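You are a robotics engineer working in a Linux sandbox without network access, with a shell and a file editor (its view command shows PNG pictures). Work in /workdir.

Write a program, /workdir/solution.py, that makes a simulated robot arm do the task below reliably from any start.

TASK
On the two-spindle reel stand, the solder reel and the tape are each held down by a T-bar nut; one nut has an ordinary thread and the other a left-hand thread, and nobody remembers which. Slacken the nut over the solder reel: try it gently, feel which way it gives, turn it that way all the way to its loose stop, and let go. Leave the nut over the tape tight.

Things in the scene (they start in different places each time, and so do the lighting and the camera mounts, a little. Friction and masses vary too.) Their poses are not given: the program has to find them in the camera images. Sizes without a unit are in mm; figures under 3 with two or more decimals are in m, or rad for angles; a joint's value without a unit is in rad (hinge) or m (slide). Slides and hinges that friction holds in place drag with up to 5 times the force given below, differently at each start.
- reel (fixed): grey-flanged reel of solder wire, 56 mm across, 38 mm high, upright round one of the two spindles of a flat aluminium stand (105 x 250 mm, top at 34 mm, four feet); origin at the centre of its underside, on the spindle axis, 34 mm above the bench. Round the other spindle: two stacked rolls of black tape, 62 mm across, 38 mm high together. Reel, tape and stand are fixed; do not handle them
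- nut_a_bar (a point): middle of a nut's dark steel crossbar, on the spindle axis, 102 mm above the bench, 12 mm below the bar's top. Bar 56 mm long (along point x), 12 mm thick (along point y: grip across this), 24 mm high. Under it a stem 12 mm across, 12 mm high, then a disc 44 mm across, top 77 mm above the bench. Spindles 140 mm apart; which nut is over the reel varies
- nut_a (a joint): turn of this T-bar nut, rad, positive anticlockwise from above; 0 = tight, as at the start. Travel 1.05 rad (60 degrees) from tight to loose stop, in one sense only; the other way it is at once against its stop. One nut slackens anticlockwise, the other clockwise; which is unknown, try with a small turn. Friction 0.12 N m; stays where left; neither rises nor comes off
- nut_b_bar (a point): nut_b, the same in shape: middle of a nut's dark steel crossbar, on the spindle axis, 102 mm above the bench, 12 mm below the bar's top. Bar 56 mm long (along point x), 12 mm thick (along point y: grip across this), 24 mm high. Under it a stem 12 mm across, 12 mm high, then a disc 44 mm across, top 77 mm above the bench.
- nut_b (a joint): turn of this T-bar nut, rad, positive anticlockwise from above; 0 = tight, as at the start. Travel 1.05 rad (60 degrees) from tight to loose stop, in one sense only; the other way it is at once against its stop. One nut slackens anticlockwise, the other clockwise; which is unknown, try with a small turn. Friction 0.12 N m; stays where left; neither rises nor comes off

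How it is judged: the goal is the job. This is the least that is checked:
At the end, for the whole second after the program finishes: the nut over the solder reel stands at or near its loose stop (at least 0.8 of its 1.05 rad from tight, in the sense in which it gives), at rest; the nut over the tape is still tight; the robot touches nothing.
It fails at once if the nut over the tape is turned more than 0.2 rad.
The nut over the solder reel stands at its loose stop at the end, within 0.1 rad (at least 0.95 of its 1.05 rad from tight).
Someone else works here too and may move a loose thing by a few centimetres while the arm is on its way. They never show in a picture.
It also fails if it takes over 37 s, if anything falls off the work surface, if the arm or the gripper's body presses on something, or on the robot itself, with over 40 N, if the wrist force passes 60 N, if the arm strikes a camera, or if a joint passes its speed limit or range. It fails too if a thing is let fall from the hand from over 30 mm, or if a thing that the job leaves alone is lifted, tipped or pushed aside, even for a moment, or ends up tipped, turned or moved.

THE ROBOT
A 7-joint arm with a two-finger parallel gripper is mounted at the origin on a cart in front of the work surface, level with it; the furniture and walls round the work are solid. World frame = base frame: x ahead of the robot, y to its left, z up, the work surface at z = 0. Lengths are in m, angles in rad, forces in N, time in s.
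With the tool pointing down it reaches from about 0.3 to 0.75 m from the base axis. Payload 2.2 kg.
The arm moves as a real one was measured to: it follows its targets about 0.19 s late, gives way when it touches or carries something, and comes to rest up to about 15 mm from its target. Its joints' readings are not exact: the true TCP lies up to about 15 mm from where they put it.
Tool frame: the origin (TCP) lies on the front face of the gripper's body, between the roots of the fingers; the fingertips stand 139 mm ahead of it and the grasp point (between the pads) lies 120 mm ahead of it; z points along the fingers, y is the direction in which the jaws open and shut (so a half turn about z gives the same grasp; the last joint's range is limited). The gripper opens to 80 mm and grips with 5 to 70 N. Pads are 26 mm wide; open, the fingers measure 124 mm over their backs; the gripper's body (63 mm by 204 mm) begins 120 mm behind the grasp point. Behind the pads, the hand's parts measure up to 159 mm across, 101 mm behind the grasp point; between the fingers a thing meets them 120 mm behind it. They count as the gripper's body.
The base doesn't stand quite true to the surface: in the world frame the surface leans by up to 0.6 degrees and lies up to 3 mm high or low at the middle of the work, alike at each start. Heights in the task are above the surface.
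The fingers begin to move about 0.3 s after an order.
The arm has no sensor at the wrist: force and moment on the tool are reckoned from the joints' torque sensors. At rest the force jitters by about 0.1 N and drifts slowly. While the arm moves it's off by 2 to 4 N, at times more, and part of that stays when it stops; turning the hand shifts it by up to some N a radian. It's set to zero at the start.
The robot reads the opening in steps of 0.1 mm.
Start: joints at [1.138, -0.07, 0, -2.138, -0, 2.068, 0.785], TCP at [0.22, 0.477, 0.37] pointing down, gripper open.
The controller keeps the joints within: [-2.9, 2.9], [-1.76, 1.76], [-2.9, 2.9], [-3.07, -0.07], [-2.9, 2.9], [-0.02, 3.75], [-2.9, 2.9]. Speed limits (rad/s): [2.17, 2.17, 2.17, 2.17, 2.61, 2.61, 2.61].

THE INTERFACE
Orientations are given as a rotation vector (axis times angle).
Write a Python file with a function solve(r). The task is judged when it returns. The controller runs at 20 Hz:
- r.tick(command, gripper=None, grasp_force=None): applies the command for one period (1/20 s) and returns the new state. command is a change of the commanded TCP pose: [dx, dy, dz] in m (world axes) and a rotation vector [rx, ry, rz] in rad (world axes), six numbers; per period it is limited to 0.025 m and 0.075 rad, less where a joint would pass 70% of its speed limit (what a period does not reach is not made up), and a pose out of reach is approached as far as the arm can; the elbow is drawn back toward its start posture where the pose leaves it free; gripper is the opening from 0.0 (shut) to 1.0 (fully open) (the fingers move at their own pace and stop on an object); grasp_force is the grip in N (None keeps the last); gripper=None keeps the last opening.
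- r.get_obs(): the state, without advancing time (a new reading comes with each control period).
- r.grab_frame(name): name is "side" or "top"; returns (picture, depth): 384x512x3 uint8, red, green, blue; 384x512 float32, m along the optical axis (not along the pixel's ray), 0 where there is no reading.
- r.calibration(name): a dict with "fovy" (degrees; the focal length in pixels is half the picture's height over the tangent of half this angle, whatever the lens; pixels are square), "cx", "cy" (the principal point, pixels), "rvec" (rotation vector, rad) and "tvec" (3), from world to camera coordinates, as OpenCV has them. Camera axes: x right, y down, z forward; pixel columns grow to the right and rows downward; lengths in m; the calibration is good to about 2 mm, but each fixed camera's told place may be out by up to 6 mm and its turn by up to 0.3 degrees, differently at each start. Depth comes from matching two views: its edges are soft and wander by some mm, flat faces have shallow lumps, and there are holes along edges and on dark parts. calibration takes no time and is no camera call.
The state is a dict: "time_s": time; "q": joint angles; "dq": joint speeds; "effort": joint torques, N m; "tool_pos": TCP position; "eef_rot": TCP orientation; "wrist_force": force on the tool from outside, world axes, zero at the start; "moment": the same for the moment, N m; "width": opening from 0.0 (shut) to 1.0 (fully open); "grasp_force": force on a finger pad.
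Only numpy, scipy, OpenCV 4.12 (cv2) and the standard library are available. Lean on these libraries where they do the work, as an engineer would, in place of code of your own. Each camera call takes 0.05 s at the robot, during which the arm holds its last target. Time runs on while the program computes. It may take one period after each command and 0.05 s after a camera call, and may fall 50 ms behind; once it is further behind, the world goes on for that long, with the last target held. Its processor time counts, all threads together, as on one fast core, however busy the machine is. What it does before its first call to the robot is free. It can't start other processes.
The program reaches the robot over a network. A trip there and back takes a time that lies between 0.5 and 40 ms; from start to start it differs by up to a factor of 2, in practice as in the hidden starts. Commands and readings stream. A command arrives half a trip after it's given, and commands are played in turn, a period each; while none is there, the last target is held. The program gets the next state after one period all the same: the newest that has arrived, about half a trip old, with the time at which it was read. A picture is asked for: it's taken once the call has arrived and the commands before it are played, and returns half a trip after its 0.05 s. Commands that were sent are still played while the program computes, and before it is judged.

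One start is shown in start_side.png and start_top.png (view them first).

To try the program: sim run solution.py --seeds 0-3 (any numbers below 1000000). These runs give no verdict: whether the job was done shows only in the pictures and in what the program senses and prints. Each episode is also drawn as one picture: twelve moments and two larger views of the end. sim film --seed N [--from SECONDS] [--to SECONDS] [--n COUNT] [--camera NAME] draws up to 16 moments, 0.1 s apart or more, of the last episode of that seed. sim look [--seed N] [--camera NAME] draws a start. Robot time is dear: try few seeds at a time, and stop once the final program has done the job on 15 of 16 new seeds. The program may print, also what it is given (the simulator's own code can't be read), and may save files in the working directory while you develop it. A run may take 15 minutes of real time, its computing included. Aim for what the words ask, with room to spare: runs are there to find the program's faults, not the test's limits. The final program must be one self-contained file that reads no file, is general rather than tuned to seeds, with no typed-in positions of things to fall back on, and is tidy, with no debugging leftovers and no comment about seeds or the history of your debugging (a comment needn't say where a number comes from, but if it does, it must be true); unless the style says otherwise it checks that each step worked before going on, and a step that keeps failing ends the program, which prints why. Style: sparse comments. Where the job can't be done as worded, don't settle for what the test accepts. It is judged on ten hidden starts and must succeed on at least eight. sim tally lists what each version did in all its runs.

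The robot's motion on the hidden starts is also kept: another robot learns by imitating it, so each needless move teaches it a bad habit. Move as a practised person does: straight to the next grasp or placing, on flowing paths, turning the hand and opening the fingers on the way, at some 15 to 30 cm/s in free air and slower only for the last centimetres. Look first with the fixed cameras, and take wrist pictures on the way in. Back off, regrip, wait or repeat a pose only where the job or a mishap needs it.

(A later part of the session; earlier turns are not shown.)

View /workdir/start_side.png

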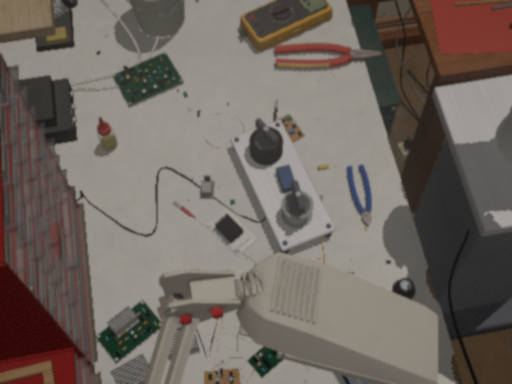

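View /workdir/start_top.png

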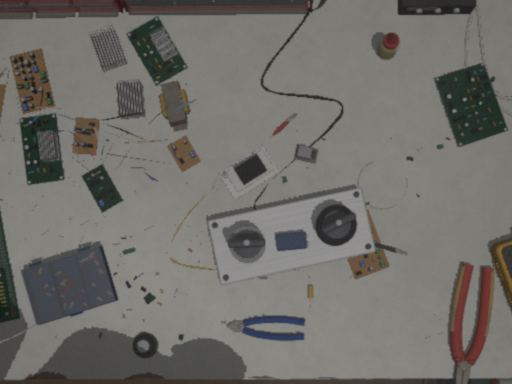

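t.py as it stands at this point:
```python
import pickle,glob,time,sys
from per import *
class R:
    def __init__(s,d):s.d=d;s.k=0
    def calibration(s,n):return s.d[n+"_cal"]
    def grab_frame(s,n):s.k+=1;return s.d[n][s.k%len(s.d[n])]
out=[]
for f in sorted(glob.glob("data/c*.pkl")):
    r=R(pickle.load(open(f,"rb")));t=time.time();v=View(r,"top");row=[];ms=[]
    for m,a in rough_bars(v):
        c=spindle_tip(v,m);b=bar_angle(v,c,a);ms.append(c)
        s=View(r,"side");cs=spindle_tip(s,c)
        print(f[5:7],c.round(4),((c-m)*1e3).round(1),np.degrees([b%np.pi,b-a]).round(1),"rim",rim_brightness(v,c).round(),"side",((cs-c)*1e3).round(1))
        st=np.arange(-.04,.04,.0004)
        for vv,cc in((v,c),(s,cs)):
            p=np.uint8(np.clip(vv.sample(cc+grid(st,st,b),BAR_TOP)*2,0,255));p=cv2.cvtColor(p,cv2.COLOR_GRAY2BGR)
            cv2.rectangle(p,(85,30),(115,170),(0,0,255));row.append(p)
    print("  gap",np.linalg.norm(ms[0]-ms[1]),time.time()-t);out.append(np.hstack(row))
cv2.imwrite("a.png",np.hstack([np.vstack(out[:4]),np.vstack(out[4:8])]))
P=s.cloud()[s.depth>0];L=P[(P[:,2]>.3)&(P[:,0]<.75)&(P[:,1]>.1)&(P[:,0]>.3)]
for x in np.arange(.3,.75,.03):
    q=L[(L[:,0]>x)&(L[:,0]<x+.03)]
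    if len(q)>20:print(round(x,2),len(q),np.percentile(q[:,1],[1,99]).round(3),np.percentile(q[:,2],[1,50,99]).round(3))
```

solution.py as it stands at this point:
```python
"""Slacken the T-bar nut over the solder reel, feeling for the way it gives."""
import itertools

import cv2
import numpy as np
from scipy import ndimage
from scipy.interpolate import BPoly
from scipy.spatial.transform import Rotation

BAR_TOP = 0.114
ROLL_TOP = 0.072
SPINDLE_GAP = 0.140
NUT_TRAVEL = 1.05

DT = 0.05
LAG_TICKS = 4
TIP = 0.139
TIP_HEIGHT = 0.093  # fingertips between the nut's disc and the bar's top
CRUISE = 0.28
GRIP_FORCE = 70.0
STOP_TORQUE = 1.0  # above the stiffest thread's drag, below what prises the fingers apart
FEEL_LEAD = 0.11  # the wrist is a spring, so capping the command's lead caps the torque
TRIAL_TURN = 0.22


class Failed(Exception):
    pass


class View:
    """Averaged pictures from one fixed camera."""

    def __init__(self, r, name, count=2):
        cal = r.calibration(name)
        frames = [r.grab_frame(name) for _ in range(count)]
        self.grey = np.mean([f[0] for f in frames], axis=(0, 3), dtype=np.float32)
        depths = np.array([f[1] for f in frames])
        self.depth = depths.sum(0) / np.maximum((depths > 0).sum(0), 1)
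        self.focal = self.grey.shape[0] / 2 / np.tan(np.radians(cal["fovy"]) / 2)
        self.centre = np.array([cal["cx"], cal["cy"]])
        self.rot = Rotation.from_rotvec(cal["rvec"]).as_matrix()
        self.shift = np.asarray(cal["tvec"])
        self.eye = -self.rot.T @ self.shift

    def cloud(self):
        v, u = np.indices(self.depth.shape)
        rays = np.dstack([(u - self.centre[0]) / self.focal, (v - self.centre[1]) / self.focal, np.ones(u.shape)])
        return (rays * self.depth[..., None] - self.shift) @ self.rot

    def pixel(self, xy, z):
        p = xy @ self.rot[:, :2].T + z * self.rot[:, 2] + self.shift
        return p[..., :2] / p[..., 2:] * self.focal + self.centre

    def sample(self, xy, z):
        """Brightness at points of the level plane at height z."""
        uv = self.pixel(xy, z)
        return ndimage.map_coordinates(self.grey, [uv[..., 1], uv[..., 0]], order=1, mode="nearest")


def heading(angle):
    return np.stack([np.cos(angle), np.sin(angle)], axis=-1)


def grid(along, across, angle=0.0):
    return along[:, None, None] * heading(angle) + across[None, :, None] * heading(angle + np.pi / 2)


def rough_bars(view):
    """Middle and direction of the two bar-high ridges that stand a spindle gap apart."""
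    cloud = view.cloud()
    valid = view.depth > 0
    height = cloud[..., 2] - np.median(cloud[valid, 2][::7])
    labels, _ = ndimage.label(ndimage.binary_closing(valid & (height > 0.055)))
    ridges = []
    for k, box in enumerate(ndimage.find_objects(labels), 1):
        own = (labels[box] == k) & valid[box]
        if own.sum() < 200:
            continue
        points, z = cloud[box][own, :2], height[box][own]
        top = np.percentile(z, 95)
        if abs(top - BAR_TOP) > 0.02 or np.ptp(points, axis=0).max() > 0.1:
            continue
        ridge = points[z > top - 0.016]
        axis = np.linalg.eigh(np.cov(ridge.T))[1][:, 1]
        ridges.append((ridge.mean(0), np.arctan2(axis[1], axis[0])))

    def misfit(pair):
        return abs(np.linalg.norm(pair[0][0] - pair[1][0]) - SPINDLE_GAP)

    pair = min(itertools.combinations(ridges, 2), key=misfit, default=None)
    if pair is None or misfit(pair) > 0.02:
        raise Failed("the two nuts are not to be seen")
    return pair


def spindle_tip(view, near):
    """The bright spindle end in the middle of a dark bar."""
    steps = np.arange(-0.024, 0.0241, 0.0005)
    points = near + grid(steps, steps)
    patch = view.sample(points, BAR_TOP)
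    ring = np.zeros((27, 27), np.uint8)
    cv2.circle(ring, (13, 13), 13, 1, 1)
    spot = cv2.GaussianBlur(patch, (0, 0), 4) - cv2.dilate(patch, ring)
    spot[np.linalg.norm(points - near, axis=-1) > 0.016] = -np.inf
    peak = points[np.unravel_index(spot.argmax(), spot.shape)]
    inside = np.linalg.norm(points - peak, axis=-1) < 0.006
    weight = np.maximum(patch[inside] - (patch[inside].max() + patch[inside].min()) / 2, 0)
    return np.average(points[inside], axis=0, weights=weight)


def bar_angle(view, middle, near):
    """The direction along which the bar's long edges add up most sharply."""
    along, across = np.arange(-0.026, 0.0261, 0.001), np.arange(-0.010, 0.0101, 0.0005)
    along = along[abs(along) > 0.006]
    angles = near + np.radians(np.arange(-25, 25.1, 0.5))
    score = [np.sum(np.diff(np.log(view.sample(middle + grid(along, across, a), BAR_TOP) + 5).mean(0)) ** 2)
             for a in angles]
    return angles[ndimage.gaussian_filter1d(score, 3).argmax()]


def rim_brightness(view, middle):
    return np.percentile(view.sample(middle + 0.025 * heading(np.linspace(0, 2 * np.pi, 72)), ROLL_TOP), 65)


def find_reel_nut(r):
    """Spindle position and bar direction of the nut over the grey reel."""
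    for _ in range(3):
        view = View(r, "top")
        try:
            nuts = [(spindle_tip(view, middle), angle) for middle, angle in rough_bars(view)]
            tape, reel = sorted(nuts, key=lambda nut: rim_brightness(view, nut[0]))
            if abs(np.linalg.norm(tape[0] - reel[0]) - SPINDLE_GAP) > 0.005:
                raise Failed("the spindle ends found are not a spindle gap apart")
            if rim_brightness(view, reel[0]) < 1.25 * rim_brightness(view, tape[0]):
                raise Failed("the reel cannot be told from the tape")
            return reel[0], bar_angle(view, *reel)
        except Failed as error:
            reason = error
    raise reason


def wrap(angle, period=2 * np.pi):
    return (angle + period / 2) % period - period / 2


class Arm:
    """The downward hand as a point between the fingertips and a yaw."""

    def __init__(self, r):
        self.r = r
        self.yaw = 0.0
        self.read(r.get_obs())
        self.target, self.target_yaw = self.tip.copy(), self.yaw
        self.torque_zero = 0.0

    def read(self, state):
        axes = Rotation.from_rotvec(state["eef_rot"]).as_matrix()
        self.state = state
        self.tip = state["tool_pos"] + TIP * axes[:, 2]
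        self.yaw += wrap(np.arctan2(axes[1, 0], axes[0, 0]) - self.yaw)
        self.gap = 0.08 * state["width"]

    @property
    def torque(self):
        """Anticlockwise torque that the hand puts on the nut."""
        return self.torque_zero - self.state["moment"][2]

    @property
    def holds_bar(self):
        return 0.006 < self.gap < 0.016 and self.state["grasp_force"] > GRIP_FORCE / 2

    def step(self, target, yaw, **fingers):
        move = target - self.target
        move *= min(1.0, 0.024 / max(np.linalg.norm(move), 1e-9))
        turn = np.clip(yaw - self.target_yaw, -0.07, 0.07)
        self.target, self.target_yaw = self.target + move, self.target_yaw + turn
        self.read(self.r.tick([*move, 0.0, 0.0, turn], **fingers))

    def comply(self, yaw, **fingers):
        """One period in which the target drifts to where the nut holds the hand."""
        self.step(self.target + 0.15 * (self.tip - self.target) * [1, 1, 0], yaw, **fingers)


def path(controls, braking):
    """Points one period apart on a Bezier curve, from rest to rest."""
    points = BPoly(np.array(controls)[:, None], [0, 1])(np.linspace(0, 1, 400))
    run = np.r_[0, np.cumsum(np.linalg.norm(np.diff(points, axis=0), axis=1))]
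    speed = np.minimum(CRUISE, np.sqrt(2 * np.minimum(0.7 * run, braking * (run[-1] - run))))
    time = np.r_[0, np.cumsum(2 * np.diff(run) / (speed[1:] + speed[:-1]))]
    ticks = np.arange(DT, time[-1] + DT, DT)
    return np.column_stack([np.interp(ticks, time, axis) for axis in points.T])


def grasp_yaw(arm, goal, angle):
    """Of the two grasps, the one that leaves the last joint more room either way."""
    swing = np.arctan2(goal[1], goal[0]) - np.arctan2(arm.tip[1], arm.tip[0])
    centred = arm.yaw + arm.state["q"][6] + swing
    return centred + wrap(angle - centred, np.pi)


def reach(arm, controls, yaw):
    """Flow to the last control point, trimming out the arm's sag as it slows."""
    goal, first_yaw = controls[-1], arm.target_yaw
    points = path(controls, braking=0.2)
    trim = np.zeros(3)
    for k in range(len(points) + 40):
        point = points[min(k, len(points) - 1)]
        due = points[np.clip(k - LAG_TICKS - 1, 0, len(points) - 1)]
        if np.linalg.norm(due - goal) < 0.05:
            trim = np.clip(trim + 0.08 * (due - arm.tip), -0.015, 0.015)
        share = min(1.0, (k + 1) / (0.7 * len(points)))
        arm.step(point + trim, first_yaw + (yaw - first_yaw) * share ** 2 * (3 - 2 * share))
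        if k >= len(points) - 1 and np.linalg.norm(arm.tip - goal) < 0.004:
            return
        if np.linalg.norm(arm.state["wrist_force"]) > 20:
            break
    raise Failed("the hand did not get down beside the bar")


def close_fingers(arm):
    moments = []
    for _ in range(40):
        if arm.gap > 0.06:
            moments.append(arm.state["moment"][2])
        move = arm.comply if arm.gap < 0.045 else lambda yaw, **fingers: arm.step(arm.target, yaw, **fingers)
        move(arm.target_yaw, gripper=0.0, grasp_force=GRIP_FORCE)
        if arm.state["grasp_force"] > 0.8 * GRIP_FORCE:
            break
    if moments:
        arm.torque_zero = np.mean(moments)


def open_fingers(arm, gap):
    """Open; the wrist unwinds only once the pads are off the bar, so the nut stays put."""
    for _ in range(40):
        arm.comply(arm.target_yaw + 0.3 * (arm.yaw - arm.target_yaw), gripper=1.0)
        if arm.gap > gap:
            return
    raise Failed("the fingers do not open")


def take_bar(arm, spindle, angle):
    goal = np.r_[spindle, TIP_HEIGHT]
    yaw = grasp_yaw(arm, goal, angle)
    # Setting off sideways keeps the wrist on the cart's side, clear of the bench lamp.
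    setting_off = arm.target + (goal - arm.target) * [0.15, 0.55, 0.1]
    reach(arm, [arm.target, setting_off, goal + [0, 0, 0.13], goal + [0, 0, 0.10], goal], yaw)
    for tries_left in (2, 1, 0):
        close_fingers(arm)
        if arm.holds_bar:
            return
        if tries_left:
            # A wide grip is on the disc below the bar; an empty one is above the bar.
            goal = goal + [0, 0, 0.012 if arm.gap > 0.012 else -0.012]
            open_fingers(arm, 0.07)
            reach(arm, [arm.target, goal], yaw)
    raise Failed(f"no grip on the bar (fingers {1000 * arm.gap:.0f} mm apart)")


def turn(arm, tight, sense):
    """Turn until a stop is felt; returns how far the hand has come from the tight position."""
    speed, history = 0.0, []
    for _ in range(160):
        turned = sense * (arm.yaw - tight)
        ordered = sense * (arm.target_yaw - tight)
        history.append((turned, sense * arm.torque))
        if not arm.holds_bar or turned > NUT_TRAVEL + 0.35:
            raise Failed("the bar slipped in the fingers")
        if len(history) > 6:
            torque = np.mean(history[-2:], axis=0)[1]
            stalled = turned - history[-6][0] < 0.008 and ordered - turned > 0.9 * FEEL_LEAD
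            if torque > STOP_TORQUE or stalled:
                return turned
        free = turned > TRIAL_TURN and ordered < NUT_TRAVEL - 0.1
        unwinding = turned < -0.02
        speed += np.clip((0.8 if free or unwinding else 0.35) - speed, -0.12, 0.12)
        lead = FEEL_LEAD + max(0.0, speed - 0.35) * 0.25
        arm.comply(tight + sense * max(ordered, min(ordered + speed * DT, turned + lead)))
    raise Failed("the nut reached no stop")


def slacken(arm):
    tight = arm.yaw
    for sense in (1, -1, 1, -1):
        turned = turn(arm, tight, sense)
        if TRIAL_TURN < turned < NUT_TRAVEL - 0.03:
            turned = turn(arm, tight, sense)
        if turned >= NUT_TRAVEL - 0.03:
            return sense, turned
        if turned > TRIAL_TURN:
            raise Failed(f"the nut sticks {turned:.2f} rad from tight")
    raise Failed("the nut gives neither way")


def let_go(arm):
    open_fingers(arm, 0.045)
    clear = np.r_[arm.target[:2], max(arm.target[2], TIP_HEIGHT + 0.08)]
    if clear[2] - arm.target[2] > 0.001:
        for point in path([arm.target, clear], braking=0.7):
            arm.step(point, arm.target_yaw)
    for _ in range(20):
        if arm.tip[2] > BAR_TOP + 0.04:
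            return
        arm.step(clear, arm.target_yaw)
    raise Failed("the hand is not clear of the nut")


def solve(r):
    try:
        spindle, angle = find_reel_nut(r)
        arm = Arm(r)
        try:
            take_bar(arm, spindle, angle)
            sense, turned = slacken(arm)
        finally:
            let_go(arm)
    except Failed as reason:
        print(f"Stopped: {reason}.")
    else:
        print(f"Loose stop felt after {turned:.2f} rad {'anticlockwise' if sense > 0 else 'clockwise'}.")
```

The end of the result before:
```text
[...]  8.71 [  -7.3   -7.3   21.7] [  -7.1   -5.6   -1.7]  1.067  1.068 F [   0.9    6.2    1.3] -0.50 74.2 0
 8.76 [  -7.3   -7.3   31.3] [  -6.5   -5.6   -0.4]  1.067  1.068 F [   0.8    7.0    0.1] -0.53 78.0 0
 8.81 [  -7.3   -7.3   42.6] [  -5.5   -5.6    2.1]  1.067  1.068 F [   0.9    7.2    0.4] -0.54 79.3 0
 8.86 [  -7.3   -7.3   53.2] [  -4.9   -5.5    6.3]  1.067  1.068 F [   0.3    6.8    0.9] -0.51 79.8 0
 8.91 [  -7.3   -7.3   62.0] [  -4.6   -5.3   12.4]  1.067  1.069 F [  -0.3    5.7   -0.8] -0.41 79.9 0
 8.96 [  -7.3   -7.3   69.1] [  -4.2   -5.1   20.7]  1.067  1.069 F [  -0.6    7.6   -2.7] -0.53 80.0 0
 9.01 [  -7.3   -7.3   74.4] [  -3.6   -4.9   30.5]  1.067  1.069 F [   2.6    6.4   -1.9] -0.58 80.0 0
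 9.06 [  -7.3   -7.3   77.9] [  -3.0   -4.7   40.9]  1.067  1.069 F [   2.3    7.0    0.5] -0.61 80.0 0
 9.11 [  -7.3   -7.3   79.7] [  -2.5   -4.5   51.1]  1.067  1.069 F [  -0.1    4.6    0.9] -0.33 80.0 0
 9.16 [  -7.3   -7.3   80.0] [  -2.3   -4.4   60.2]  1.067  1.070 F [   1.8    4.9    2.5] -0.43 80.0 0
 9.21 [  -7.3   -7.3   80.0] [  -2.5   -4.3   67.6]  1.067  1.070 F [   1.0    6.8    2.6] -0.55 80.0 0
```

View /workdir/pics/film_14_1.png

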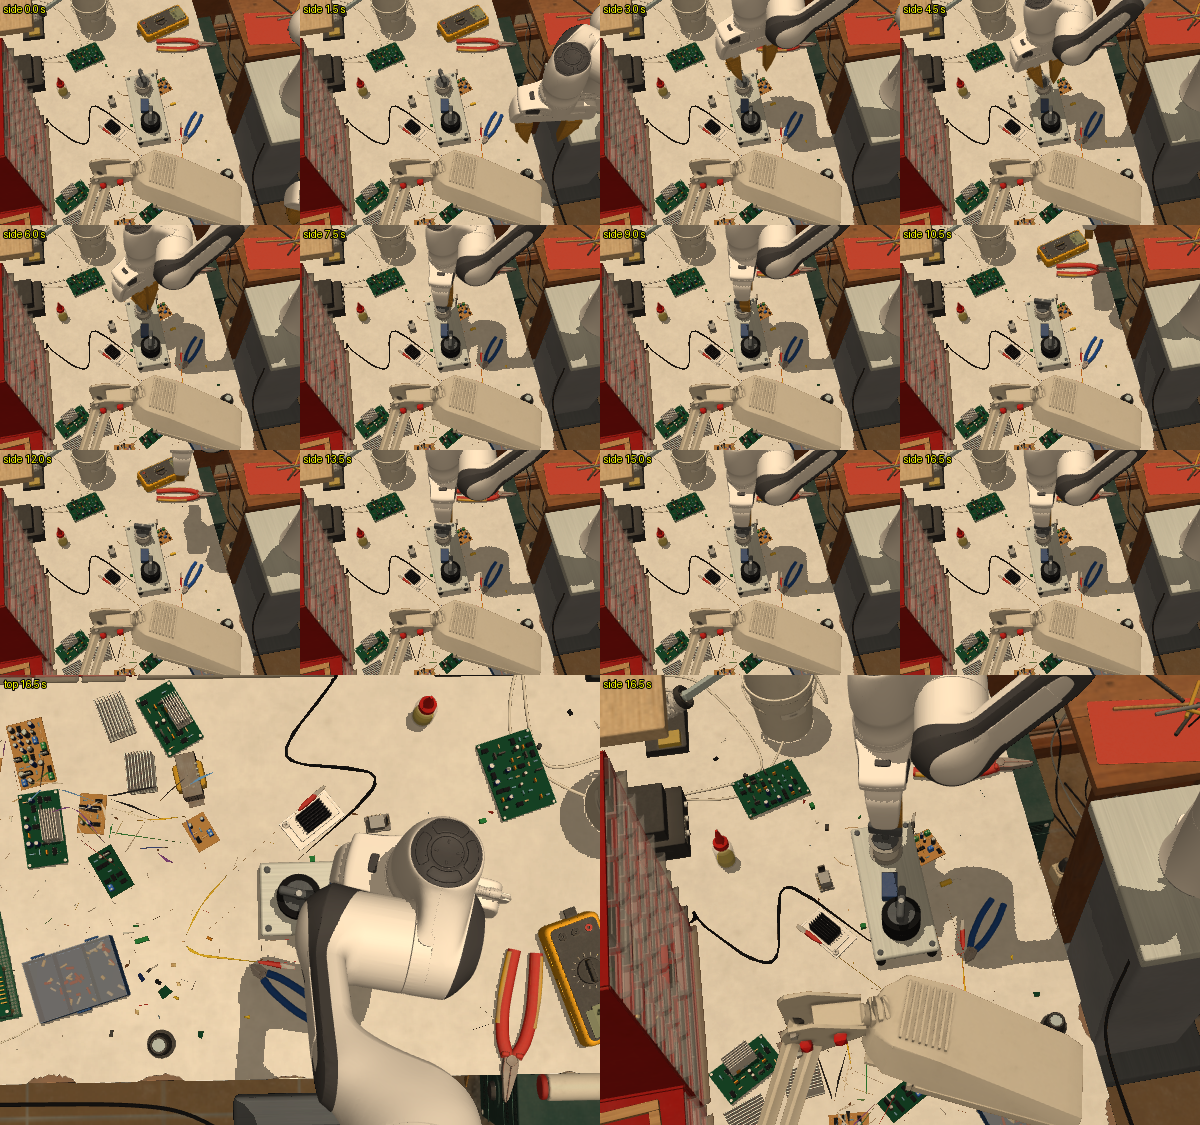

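```bash
cd /workdir; cat > t2.py <<'E'
import pickle,sys,numpy as np
for f in ["54827","61013"]:
  d=pickle.load(open(f"data/r{f}.pkl","rb"))
  for c,o,k in d["log"][60::4]:print("%.2f q7 %.3f dq %.2f eff %.2f Mz %.2f  g %.0f"%(o["time_s"],o["q"][6],o["dq"][6],o["effort"][6],o["moment"][2],o["grasp_force"]))
E
python3 t2.py; sim film --seed 1 --from 9.6 --to 12.6 --n 6 --camera top
```

```text
3.16 q7 -1.239 dq -0.18 eff -0.62 Mz -0.25  g 0
3.36 q7 -1.266 dq -0.10 eff -0.45 Mz -0.07  g 0
3.56 q7 -1.279 dq -0.04 eff -0.65 Mz -0.28  g 0
3.76 q7 -1.282 dq 0.00 eff -0.58 Mz -0.20  g 0
3.96 q7 -1.282 dq 0.00 eff -0.46 Mz -0.15  g 0
4.16 q7 -1.282 dq -0.00 eff -0.38 Mz -0.11  g 0
4.36 q7 -1.282 dq 0.00 eff -0.24 Mz -0.03  g 0
4.56 q7 -1.282 dq -0.00 eff -0.18 Mz -0.05  g 0
4.76 q7 -1.282 dq 0.01 eff -0.02 Mz -0.24  g 17
4.96 q7 -1.280 dq -0.00 eff -0.40 Mz -0.54  g 70
5.16 q7 -1.289 dq -0.16 eff -1.11 Mz -0.62  g 70
5.36 q7 -1.335 dq -0.24 eff -1.09 Mz -0.66  g 70
5.56 q7 -1.383 dq -0.24 eff -1.11 Mz -0.67  g 70
5.76 q7 -1.432 dq -0.24 eff -1.09 Mz -0.65  g 70
5.96 q7 -1.480 dq -0.24 eff -1.02 Mz -0.57  g 70
6.16 q7 -1.539 dq -0.43 eff -1.18 Mz -0.62  g 70
6.36 q7 -1.658 dq -0.70 eff -1.16 Mz -0.66  g 70
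6.56 q7 -1.795 dq -0.69 eff -1.55 Mz -1.06  g 70
6.76 q7 -1.933 dq -0.69 eff -1.36 Mz -0.84  g 70
6.96 q7 -2.072 dq -0.70 eff -1.59 Mz -1.09  g 70
7.16 q7 -2.169 dq -0.26 eff -1.27 Mz -0.87  g 70
7.36 q7 -2.220 dq -0.27 eff -1.27 Mz -0.82  g 70
7.56 q7 -2.274 dq -0.27 eff -1.33 Mz -0.87  g 70
7.76 q7 -2.321 dq -0.19 eff -1.89 Mz -1.44  g 70
7.96 q7 -2.329 dq 0.05 eff -1.11 Mz -1.50  g 71
8.16 q7 -2.325 dq -0.00 eff -0.60 Mz -0.60  g 0
8.36 q7 -2.325 dq -0.00 eff -0.37 Mz -0.51  g 0
8.56 q7 -2.325 dq 0.00 eff -0.36 Mz -0.51  g 0
8.76 q7 -2.325 dq 0.00 eff -0.38 Mz -0.53  g 0
8.96 q7 -2.325 dq 0.00 eff -0.32 Mz -0.53  g 0
9.16 q7 -2.325 dq 0.00 eff -0.19 Mz -0.43  g 0
3.16 q7 -0.578 dq -0.16 eff -0.33 Mz 0.05  g 0
3.36 q7 -0.601 dq -0.09 eff -0.29 Mz 0.09  g 0
3.56 q7 -0.614 dq -0.04 eff -0.37 Mz 0.01  g 0
3.76 q7 -0.617 dq 0.00 eff -0.37 Mz 0.02  g 0
3.96 q7 -0.617 dq 0.00 eff -0.29 Mz 0.05  g 0
4.16 q7 -0.617 dq 0.00 eff -0.30 Mz 0.01  g 0
4.36 q7 -0.617 dq 0.00 eff -0.25 Mz 0.02  g 0
4.56 q7 -0.617 dq 0.00 eff -0.21 Mz 0.02  g 0
4.76 q7 -0.617 dq -0.01 eff -0.19 Mz 0.18  g 19
4.96 q7 -0.618 dq -0.03 eff -0.27 Mz 0.19  g 70
5.16 q7 -0.645 dq -0.23 eff -0.57 Mz -0.12  g 70
5.36 q7 -0.687 dq -0.18 eff -1.38 Mz -0.96  g 71
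5.56 q7 -0.711 dq -0.00 eff -1.57 Mz -1.24  g 72
5.76 q7 -0.696 dq 0.27 eff -0.47 Mz -0.96  g 71
5.96 q7 -0.621 dq 0.53 eff 0.81 Mz 0.28  g 70
6.16 q7 -0.498 dq 0.47 eff 0.45 Mz 0.14  g 70
6.36 q7 -0.431 dq 0.33 eff 0.59 Mz 0.15  g 70
6.56 q7 -0.362 dq 0.35 eff 0.64 Mz 0.20  g 70
6.76 q7 -0.277 dq 0.57 eff 0.75 Mz 0.22  g 70
6.96 q7 -0.140 dq 0.75 eff 0.71 Mz 0.24  g 70
7.16 q7 0.016 dq 0.79 eff 0.63 Mz 0.16  g 70
7.36 q7 0.174 dq 0.79 eff 0.57 Mz 0.12  g 70
7.56 q7 0.310 dq 0.44 eff 0.31 Mz -0.03  g 70
7.76 q7 0.378 dq 0.33 eff 0.39 Mz -0.05  g 70
7.96 q7 0.434 dq 0.22 eff 1.17 Mz 0.74  g 71
8.16 q7 0.475 dq 0.16 eff 1.59 Mz 1.18  g 72
8.36 q7 0.491 dq -0.00 eff 0.88 Mz 1.26  g 72
8.56 q7 0.487 dq 0.02 eff 0.17 Mz -0.22  g 0
8.76 q7 0.488 dq 0.00 eff -0.03 Mz -0.22  g 0
8.96 q7 0.488 dq 0.00 eff -0.06 Mz -0.20  g 0
9.16 q7 0.488 dq -0.00 eff -0.02 Mz -0.18  g 0
9.36 q7 0.488 dq 0.00 eff -0.08 Mz -0.30  g 0
9.56 q7 0.488 dq -0.00 eff 0.15 Mz -0.16  g 0
picture: /workdir/pics/part_0_1.png
```

View /workdir/pics/part_0_1.png

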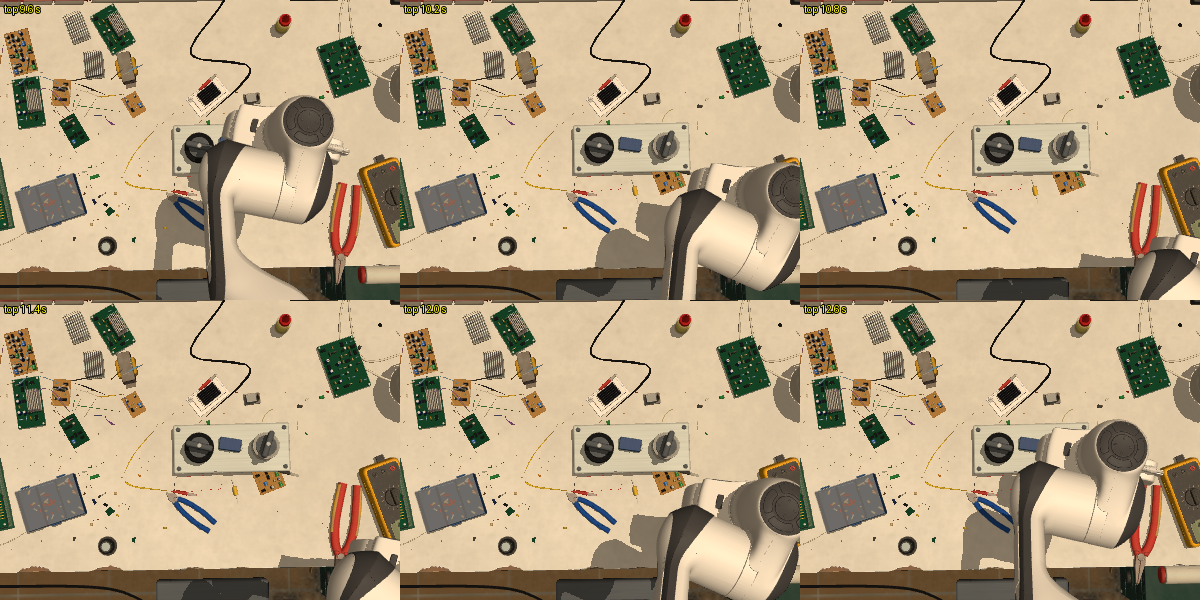

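```bash
cd /workdir; cat > t3.py <<'E'
import pickle,sys,glob,numpy as np
np.set_printoptions(linewidth=220)
for f in sys.argv[1:]:
  d=pickle.load(open(f,"rb"));L=d["log"]
  Y=lambda o:2*np.arctan2(o["eef_rot"][1],o["eef_rot"][0])
  y=np.unwrap([Y(d["o0"])]+[Y(o) for c,o,k in L]);c=np.array([c[5] for c,o,k in L])+y[0];y=y[1:]
  i=[j for j,(c_,o,k) in enumerate(L) if o["grasp_force"]>50]
  print(f);print(" ".join("%d"%round(1e3*(c[j-4]-y[j])) for j in i))
E
python3 t3.py data/r*.pkl
```

```text
data/r54827.pkl
7 7 8 8 7 11 18 27 33 37 41 45 46 44 44 45 45 45 45 45 45 46 46 46 46 46 43 36 34 34 37 42 47 52 50 49 49 50 49 49 49 49 49 49 50 57 73 63 56 48 39 43 46 44 43 44 44 44 47 50 55 68 81 53 38
data/r56448.pkl
2 -1 -2 -4 -8 -7 -2 8 17 23 27 29 31 33 35 33 33 34 34 34 34 34 34 34 31 26 24 23 25 29 32 35 38 38 37 37 37 37 37 37 37 38 45 61 51 45 38 30 32 34 36 34 34 35 35 38 43 49 55 64 76 88 61 46
data/r61013.pkl
12 12 12 11 7 7 11 18 23 30 39 47 57 66 71 78 87 81 74 67 58 46 29 12 0 -7 -15 -28 -42 -35 -22 -16 -17 -18 -18 -18 -18 -17 -12 -9 -8 -10 -14 -17 -18 -19 -20 -21 -21 -21 -21 -21 -22 -22 -30 -45 -36 -30 -23 -17 -18 -19 -25 -32 -39 -47 -55 -63 -65 -70 -81 -92 -64 -49
data/r66457.pkl
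5 2 0 -2 -6 -6 -1 8 17 24 29 32 35 38 40 38 38 39 39 39 39 39 39 39 37 31 29 29 31 36 39 43 46 44 44 44 45 45 45 45 45 46 54 69 59 53 46 37 41 45 43 42 42 43 43 43 43 43 43 43 47 52 58 64 70 75 83 92 65 50
```

```bash
cd /workdir; python3 - <<'E'
s=open("solution.py").read()
a=s.index("STOP_TORQUE");b=s.index("TRIAL_TURN = 0.22\n")+len("TRIAL_TURN = 0.22\n")
s=s[:a]+'''
# The wrist gives like a spring of about 15 N m/rad. Its wind-up behind the target shows the
# torque without the drift of the moment reading; a stiff thread winds it up by 0.05 rad.
GENTLE, FIRM = 0.065, 0.09
FEELING, BRISK = 0.32, 0.8  # rad/s
TRIAL_TURN = 0.18
'''+s[b:]
s=s.replace("        self.torque_zero = 0.0\n","")
a=s.index("    @property\n    def torque");b=s.index("    @property\n    def holds_bar");s=s[:a]+s[b:]
a=s.index("def close_fingers");b=s.index("def open_fingers")
s=s[:a]+'''def close_fingers(arm):
    for _ in range(40):
        if arm.gap > 0.045:
            arm.step(arm.target, arm.target_yaw, gripper=0.0, grasp_force=GRIP_FORCE)
        else:
            arm.comply(arm.target_yaw)
        if arm.state["grasp_force"] > 0.8 * GRIP_FORCE:
            return


'''+s[b:]
s=s.replace('''    """Open; the wrist unwinds only once the pads are off the bar, so the nut stays put."""\n''','''    """Open to the gap, easing off the twist without turning back."""\n''')
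a=s.index("def turn(");b=s.index("def let_go")
s=s[:a]+'''def turn(arm, tight, sense, windup_limit):
    """Turn until a stop is felt; returns how far the hand has come from the tight position."""
    speed, turns, orders = 0.0, [], []
    for _ in range(160):
        turned, ordered = sense * (arm.yaw - tight), sense * (arm.target_yaw - tight)
        turns.append(turned)
        orders.append(ordered)
        if not arm.holds_bar or turned > NUT_TRAVEL + 0.35:
            raise Failed("the bar slipped in the fingers")
        if len(turns) > LAG_TICKS:
            slow = turned - turns[-3] < 0.2 * 2 * DT
            if slow and orders[-1 - LAG_TICKS] - turned > windup_limit:
                return turned
        between_stops = turned > TRIAL_TURN and ordered < NUT_TRAVEL - 0.1
        speed += np.clip((BRISK if between_stops else FEELING) - speed, -0.1, 0.12)
        # Capping the target's lead caps the torque.
        lead = windup_limit + 0.04 + 0.25 * max(0.0, speed - FEELING)
        order = np.clip(max(ordered, turned - 0.03) + speed * DT, ordered, max(ordered, turned + lead))
        arm.comply(tight + sense * order)
    raise Failed("the nut reached no stop")


def slacken(arm):
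    tight, loose = arm.yaw, NUT_TRAVEL - 0.05
    for windup_limit, sense in itertools.product((GENTLE, FIRM), (1, -1)):
        turned = turn(arm, tight, sense, windup_limit)
        if turned < TRIAL_TURN:
            continue
        if turned < loose:
            turned = turn(arm, tight, sense, FIRM)
        if turned < loose:
            raise Failed(f"the nut sticks {turned:.2f} rad from tight")
        return sense, turned
    raise Failed("the nut gives neither way")


'''+s[b:]
open("solution.py","w").write(s)
s=open("dev_tail.txt").read()
s=s.replace('''    v=View(r,"top")
''','''    v=View(r,"top",4);row=[]
''').replace('''np.pi),end="")
''','''np.pi),end="")
        if k==0:
            st=np.arange(-.04,.04,.00025);sg=np.sign(Y[-1]-Y[0])
            for vv,b in((v0,n0[0][2]),(v,n0[0][2]+sg*1.05)):
                p=np.uint8(np.clip(vv.sample(n0[0][1]+grid(st,st,b),BAR_TOP)*2,0,255));p=cv2.cvtColor(p,cv2.COLOR_GRAY2BGR)
                cv2.rectangle(p,(160-28,160-116),(160+28,160+116),(0,0,255));row.append(p)
            cv2.imwrite(name[:-3]+"png",np.hstack(row))
''').replace('''    home=arm''','''    J=[j for j,(c,o,k) in enumerate(R.log) if o["grasp_force"]>50];C=np.array([c[5] for c,o,k in R.log])+2*np.arctan2(o0["eef_rot"][1],o0["eef_rot"][0])
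    W=abs(wrap(C[np.array(J)-4]-Y));print("  windup plateau %.3f max %.3f"%(np.median(W),W.max()),"q7",np.round(R.log[-1][1]["q"][6],2))
    home=arm''')
open("dev_tail.txt","w").write(s)
E
cat > mk.sh <<'E'
(cat solution.py; echo "TOUCH=$1"; cat dev_tail.txt) > dev.py
E
sh mk.sh 0; sim run dev.py --seeds 1; sim run dev.py --seeds 4-7 | grep -v drawn
```

View /workdir/data/r54827.png

```text
seed 1: ran (12.73 s, 0.05 s of it while the program computed)
  peaks (forces smoothed over 0.04 s; joint_speed as a share of its limit): {'wrist_N': 8.3, 'joint_speed': 0.38}
  printed:
    Loose stop felt after 1.10 rad anticlockwise.
    data/r54827.pkl T 9.5 axis-seen [ 10.7 -14.9] in hand [19.1 -1.5] tip z 91.4 peak Mz 1.79 gap [ 9.6 10.1] rims [95, 22]
      windup plateau 0.045 max 0.087 q7 -2.35
      camera: reel turned 0.951  camera: tape turned -0.006
seed 1 drawn, picture: /workdir/pics/film_15_1.png
1 run
seed 4: ran (13.49 s, 0.05 s of it while the program computed)
  peaks (forces smoothed over 0.04 s; joint_speed as a share of its limit): {'wrist_N': 9.62, 'joint_speed': 0.3}
  printed:
    Loose stop felt after 1.08 rad clockwise.
    data/r58357.pkl T 9.6 axis-seen [14.6 -6.7] in hand [ 5.3 -0.1] tip z 92.7 peak Mz 1.45 gap [ 9.6 10.3] rims [113, 24]
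      windup plateau 0.023 max 0.103 q7 0.66
      camera: reel turned -1.040  camera: tape turned -0.001
seed 5: ran (13.58 s, 0.05 s of it while the program computed)
  peaks (forces smoothed over 0.04 s; joint_speed as a share of its limit): {'wrist_N': 8.43, 'joint_speed': 0.29}
  printed:
    Loose stop felt after 1.10 rad clockwise.
    data/r57481.pkl T 10.0 axis-seen [ 9.3 -6.1] in hand [ 3.8 -0.1] tip z 92.4 peak Mz 1.38 gap [ 9.6 10.4] rims [109, 23]
      windup plateau 0.033 max 0.102 q7 0.67
      camera: tape turned 0.002  camera: reel turned -1.062
seed 6: ran (12.88 s, 0.05 s of it while the program computed)
  peaks (forces smoothed over 0.04 s; joint_speed as a share of its limit): {'wrist_N': 7.14, 'joint_speed': 0.33}
  printed:
    Loose stop felt after 1.13 rad anticlockwise.
    data/r27554.pkl T 9.6 axis-seen [ 5.9 -4.6] in hand [ 6.7 -0.2] tip z 91.4 peak Mz 1.14 gap [ 9.6 10. ] rims [97, 42]
      windup plateau 0.047 max 0.092 q7 -2.15
      camera: tape turned -0.004  camera: reel turned 1.059
seed 7: ran (12.8 s, 0.05 s of it while the program computed)
  peaks (forces smoothed over 0.04 s; joint_speed as a share of its limit): {'wrist_N': 7.36, 'joint_speed': 0.29}
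  printed:
    Loose stop felt after 1.14 rad anticlockwise.
    data/r33041.pkl T 8.7 axis-seen [ 8.  -4.2] in hand [ 4.8 -0.2] tip z 92.9 peak Mz 1.49 gap [9.6 9.9] rims [89, 19]
      windup plateau 0.040 max 0.090 q7 -1.46
      camera: reel turned 1.057  camera: tape turned 0.001
4 run
```

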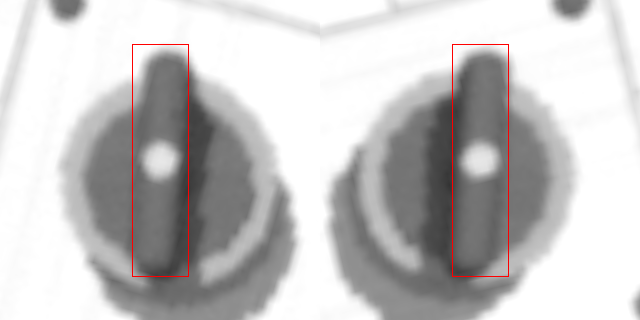

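```bash
cd /workdir; cat > t4.py <<'E'
import pickle,glob
from solution import *
class R:
    def __init__(s,d):s.d=d;s.k=0
    def calibration(s,n):return s.d[n+"_cal"]
    def grab_frame(s,n):s.k+=1;return s.d[n][s.k%len(s.d[n])]
def ang(view,middle,near,w,mode):
    along, across = np.arange(-0.026, 0.0261, 0.001), np.arange(-w, w+1e-5, 0.0005)
    along = along[abs(along) > 0.006]
    angles = near + np.radians(np.arange(-25, 25.1, 0.5));sc=[]
    for a in angles:
        P=np.log(view.sample(middle + grid(along, across, a), BAR_TOP) + 5)
        sc.append(np.sum(np.diff(P.mean(0))**2) if mode==0 else -P.std(0).mean() if mode==1 else -np.abs(P-np.median(P,0)).mean())
    return angles[ndimage.gaussian_filter1d(sc, 3).argmax()]
out=[]
for f in sorted(glob.glob("data/c*.pkl")):
    v=View(R(pickle.load(open(f,"rb"))),"top")
    for m,a in rough_bars(v):
        c=spindle_tip(v,m);b=bar_angle(v,c,a)
        ring=heading(np.linspace(0,2*np.pi,72))
        q=np.percentile(v.sample(c+.025*ring,.072),65)/np.percentile(v.sample(c+.016*ring,.077),65)
        e=[ang(v,c,a,w,md) for w,md in((.007,0),(.004,1),(.005,1),(.006,1),(.005,2))]
        print(f[5:7],np.degrees(np.array(e)-b).round(1),"ratio %.2f"%q)
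        st=np.arange(-.035,.035,.0002)
        p=np.uint8(np.clip(v.sample(c+grid(st,st,e[2]),BAR_TOP)*2.3,0,255));p=cv2.cvtColor(p,cv2.COLOR_GRAY2BGR)
        cv2.rectangle(p,(175-34,175-145),(175+34,175+145),(0,0,255));out.append(p)
cv2.imwrite("a.png",np.vstack([np.hstack(out[i:i+4]) for i in range(0,16,4)]))
E
python3 t4.py
```

View /workdir/a.png

```text
c0 [0.  0.  0.  0.  0.5] ratio 0.38
c0 [ 0.  -1.  -0.5 -1.   0. ] ratio 1.69
c1 [0. 0. 0. 0. 0.] ratio 0.37
c1 [-4.5 -5.5 -5.5 -5.5 -5. ] ratio 1.60
c2 [ 0.  -0.5 -0.5 -0.5 -0.5] ratio 0.37
c2 [0.  0.5 0.  0.  0. ] ratio 1.77
c3 [0.  0.5 0.5 0.5 0.5] ratio 0.42
c3 [0. 0. 0. 0. 0.] ratio 1.75
c4 [0. 0. 0. 0. 0.] ratio 0.67
c4 [ 0.  -0.5 -1.  -1.  -1. ] ratio 1.57
c5 [0. 0. 0. 0. 0.] ratio 0.38
c5 [-0.5 -1.  -1.  -1.  -1. ] ratio 1.85
c6 [0.5 1.  1.  1.  0.5] ratio 1.82
c6 [0.  0.5 0.5 0.5 0.5] ratio 0.37
c7 [-0.5  0.5  0.5  0.5  0. ] ratio 1.80
c7 [0.5 1.  1.  1.  0.5] ratio 0.37
```

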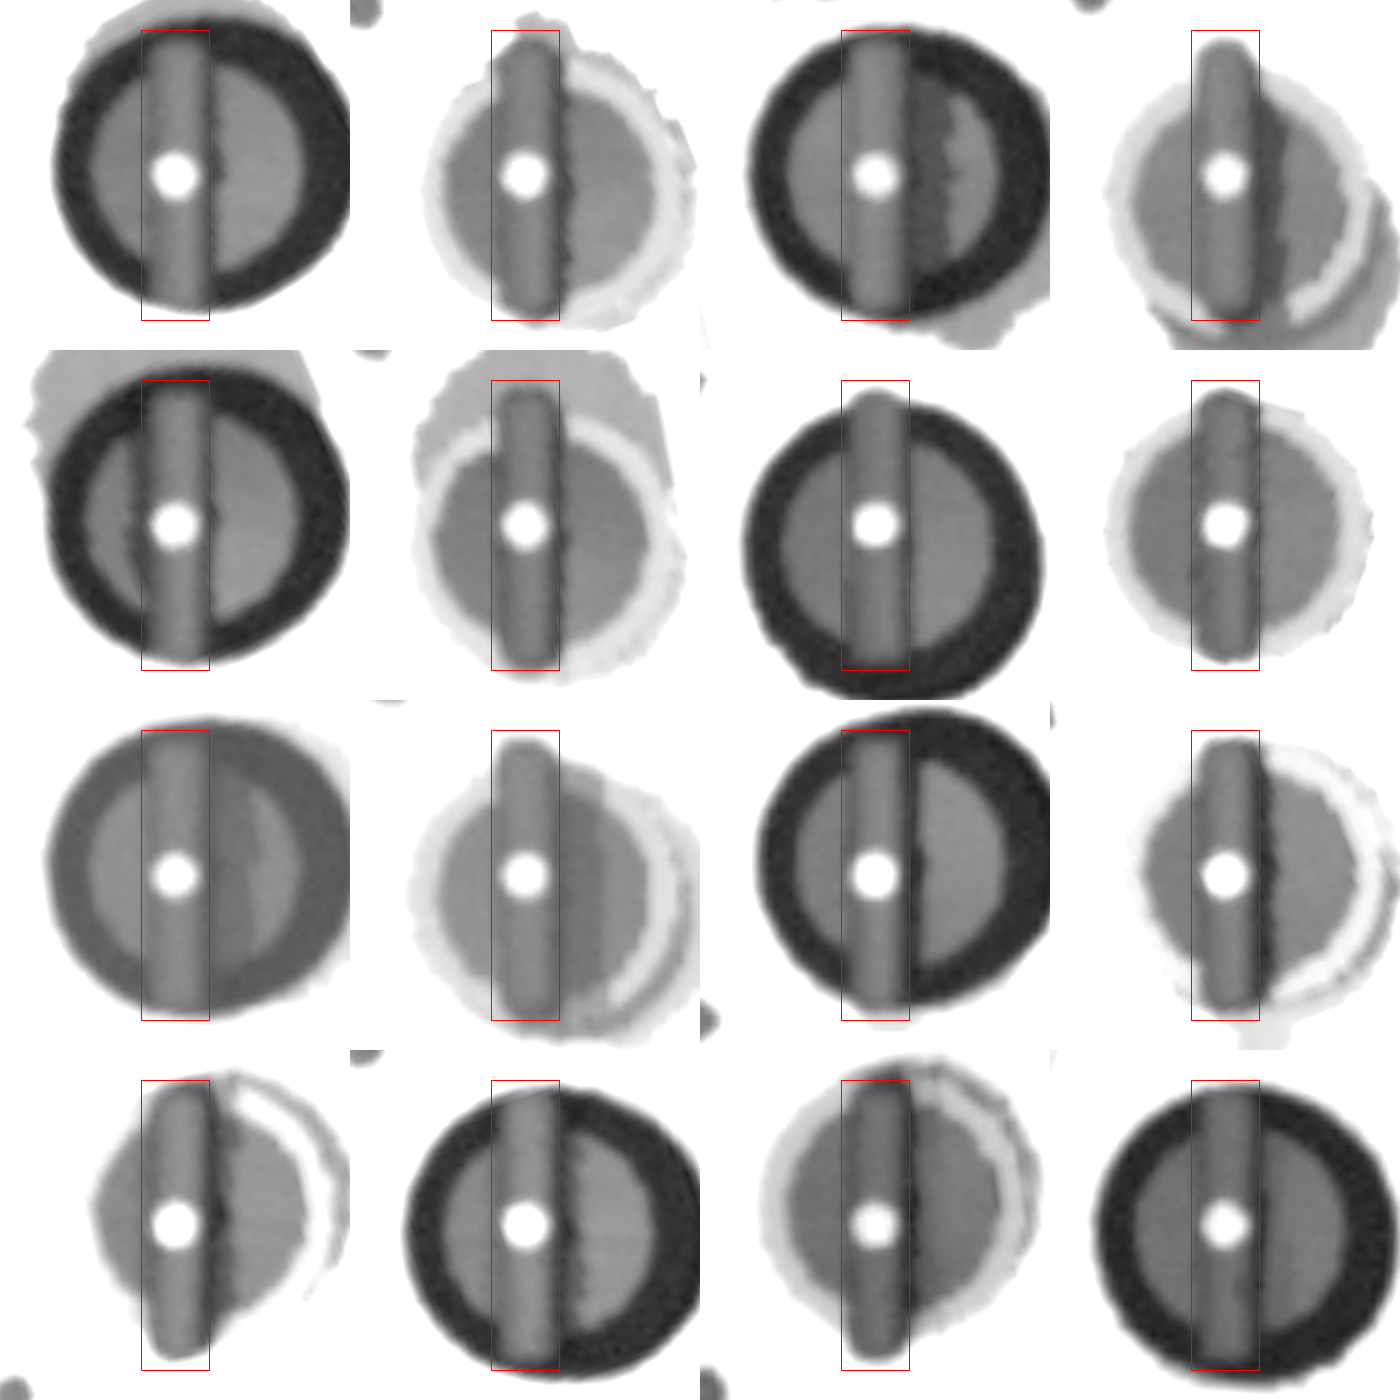

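```bash
cd /workdir; python3 - <<'E'
s=open("solution.py").read()
a=s.index("def bar_angle");b=s.index("def find_reel_nut")
s=s[:a]+'''def bar_angle(view, middle, near):
    """The direction along which the bar's top face is most evenly shaded."""
    along, across = np.linspace(-0.026, 0.026, 53), np.linspace(-0.005, 0.005, 21)
    along = along[abs(along) > 0.0065]
    angles = near + np.radians(np.linspace(-30, 30, 121))
    spread = [np.log(view.sample(middle + grid(along, across, a), BAR_TOP) + 5).std(0).mean() for a in angles]
    return angles[ndimage.gaussian_filter1d(spread, 3).argmin()]


def rim_brightness(view, middle):
    """Brightness of what lies under a nut, relative to the nut's own disc."""
    circle = heading(np.linspace(0, 2 * np.pi, 72))
    rim = view.sample(middle + 0.025 * circle, ROLL_TOP)
    disc = view.sample(middle + 0.016 * circle, DISC_TOP)
    return np.percentile(rim, 65) / np.percentile(disc, 65)


'''+s[b:]
def rep(x,y):
    global s
    assert x in s,x
    s=s.replace(x,y)
rep("ROLL_TOP = 0.072\n","DISC_TOP = 0.077\nROLL_TOP = 0.072\n")
rep("height > 0.055","height > 0.06")
rep("TIP = 0.139\n","TIP = 0.139\nREADING_ERROR = np.array([0.008, -0.0065, 0.0])  # joints' reckoning minus true place, measured mean\n")
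rep('state["tool_pos"] + TIP * axes[:, 2]','state["tool_pos"] + TIP * axes[:, 2] - READING_ERROR')
rep("TRIAL_TURN = 0.18","TRIAL_TURN = 0.2")
rep("        if turned < TRIAL_TURN:\n            continue","        if turned < 2 * TRIAL_TURN:\n            continue")
rep("        if k >= len(points) - 1 and np.linalg.norm(arm.tip - goal) < 0.004:","        overdue = k + 1 - len(points)\n        if overdue >= 0 and np.linalg.norm(arm.tip - goal) < 0.005 + 0.0001 * overdue:")
open("solution.py","w").write(s)
s=open("dev_tail.txt").read()
rep("round(float(n[0]))","round(float(n[0]),2)");rep("[:,2] for o in held])","[:,2]-READING_ERROR for o in held])")
open("dev_tail.txt","w").write(s)
E
sh mk.sh 0; sim run dev.py --seeds 100-105 | grep -v drawn
```

```text
seed 100: ran (13.53 s, 0.05 s of it while the program computed)
  peaks (forces smoothed over 0.04 s; joint_speed as a share of its limit): {'wrist_N': 5.93, 'joint_speed': 0.31}
  printed:
    Loose stop felt after 1.12 rad clockwise.
    data/r15225.pkl T 9.6 axis-seen [3.1 9.2] in hand [-5.8  0.1] tip z 92.6 peak Mz 1.57 gap [ 9.6 10.4] rims [1.48, 0.71]
      windup plateau 0.024 max 0.103 q7 0.78
      camera: reel turned -1.081  camera: tape turned -0.001
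seed 101: ran (12.83 s, 0.05 s of it while the program computed)
  peaks (forces smoothed over 0.04 s; joint_speed as a share of its limit): {'wrist_N': 5.56, 'joint_speed': 0.35}
  printed:
    Loose stop felt after 1.15 rad anticlockwise.
    data/r25893.pkl T 9.1 axis-seen [-0.5  1.2] in hand [ 3.1 -0.2] tip z 91.7 peak Mz 1.05 gap [ 9.6 10. ] rims [1.83, 0.39]
      windup plateau 0.037 max 0.091 q7 -1.92
      camera: tape turned -0.005  camera: reel turned 1.063
seed 102: ran (13.26 s, 0.05 s of it while the program computed)
  peaks (forces smoothed over 0.04 s; joint_speed as a share of its limit): {'wrist_N': 11.13, 'joint_speed': 0.33}
  printed:
    Loose stop felt after 1.11 rad clockwise.
    data/r86301.pkl T 9.4 axis-seen [-5.6 -1.4] in hand [ 2.6 -0.1] tip z 91.7 peak Mz 1.59 gap [ 9.6 10.3] rims [1.61, 0.66]
      windup plateau 0.022 max 0.102 q7 0.53
      camera: reel turned -1.074  camera: tape turned 0.002
seed 103: ran (13.65 s, 0.05 s of it while the program computed)
  peaks (forces smoothed over 0.04 s; joint_speed as a share of its limit): {'wrist_N': 12.07, 'joint_speed': 0.39}
  printed:
    Loose stop felt after 1.09 rad clockwise.
    data/r45983.pkl T 10.3 axis-seen [ -1.9 -12.1] in hand [13.4  0.1] tip z 91.0 peak Mz 1.43 gap [ 9.6 10.4] rims [1.82, 0.37]
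      windup plateau 0.033 max 0.103 q7 -0.21
      camera: reel turned -1.035  camera: tape turned -0.001
seed 104: ran (13.65 s, 0.05 s of it while the program computed)
  peaks (forces smoothed over 0.04 s; joint_speed as a share of its limit): {'wrist_N': 6.75, 'joint_speed': 0.29}
  printed:
    Loose stop felt after 1.10 rad clockwise.
    data/r65419.pkl T 10.1 axis-seen [ 5.9 -0.8] in hand [ 1.3 -0.1] tip z 92.0 peak Mz 1.63 gap [ 9.6 10.5] rims [1.65, 0.39]
      windup plateau 0.034 max 0.103 q7 0.5
      camera: tape turned 0.003  camera: reel turned -1.033
seed 105: ran (13.55 s, 0.05 s of it while the program computed)
  peaks (forces smoothed over 0.04 s; joint_speed as a share of its limit): {'wrist_N': 5.19, 'joint_speed': 0.29}
  printed:
    Loose stop felt after 1.09 rad clockwise.
    data/r89233.pkl T 9.9 axis-seen [-4.4 -7.9] in hand [10.8 -0.1] tip z 92.2 peak Mz 1.65 gap [ 9.6 10.4] rims [1.6, 0.35]
      windup plateau 0.029 max 0.105 q7 0.66
      camera: tape turned -0.004  camera: reel turned -1.044
6 run
```

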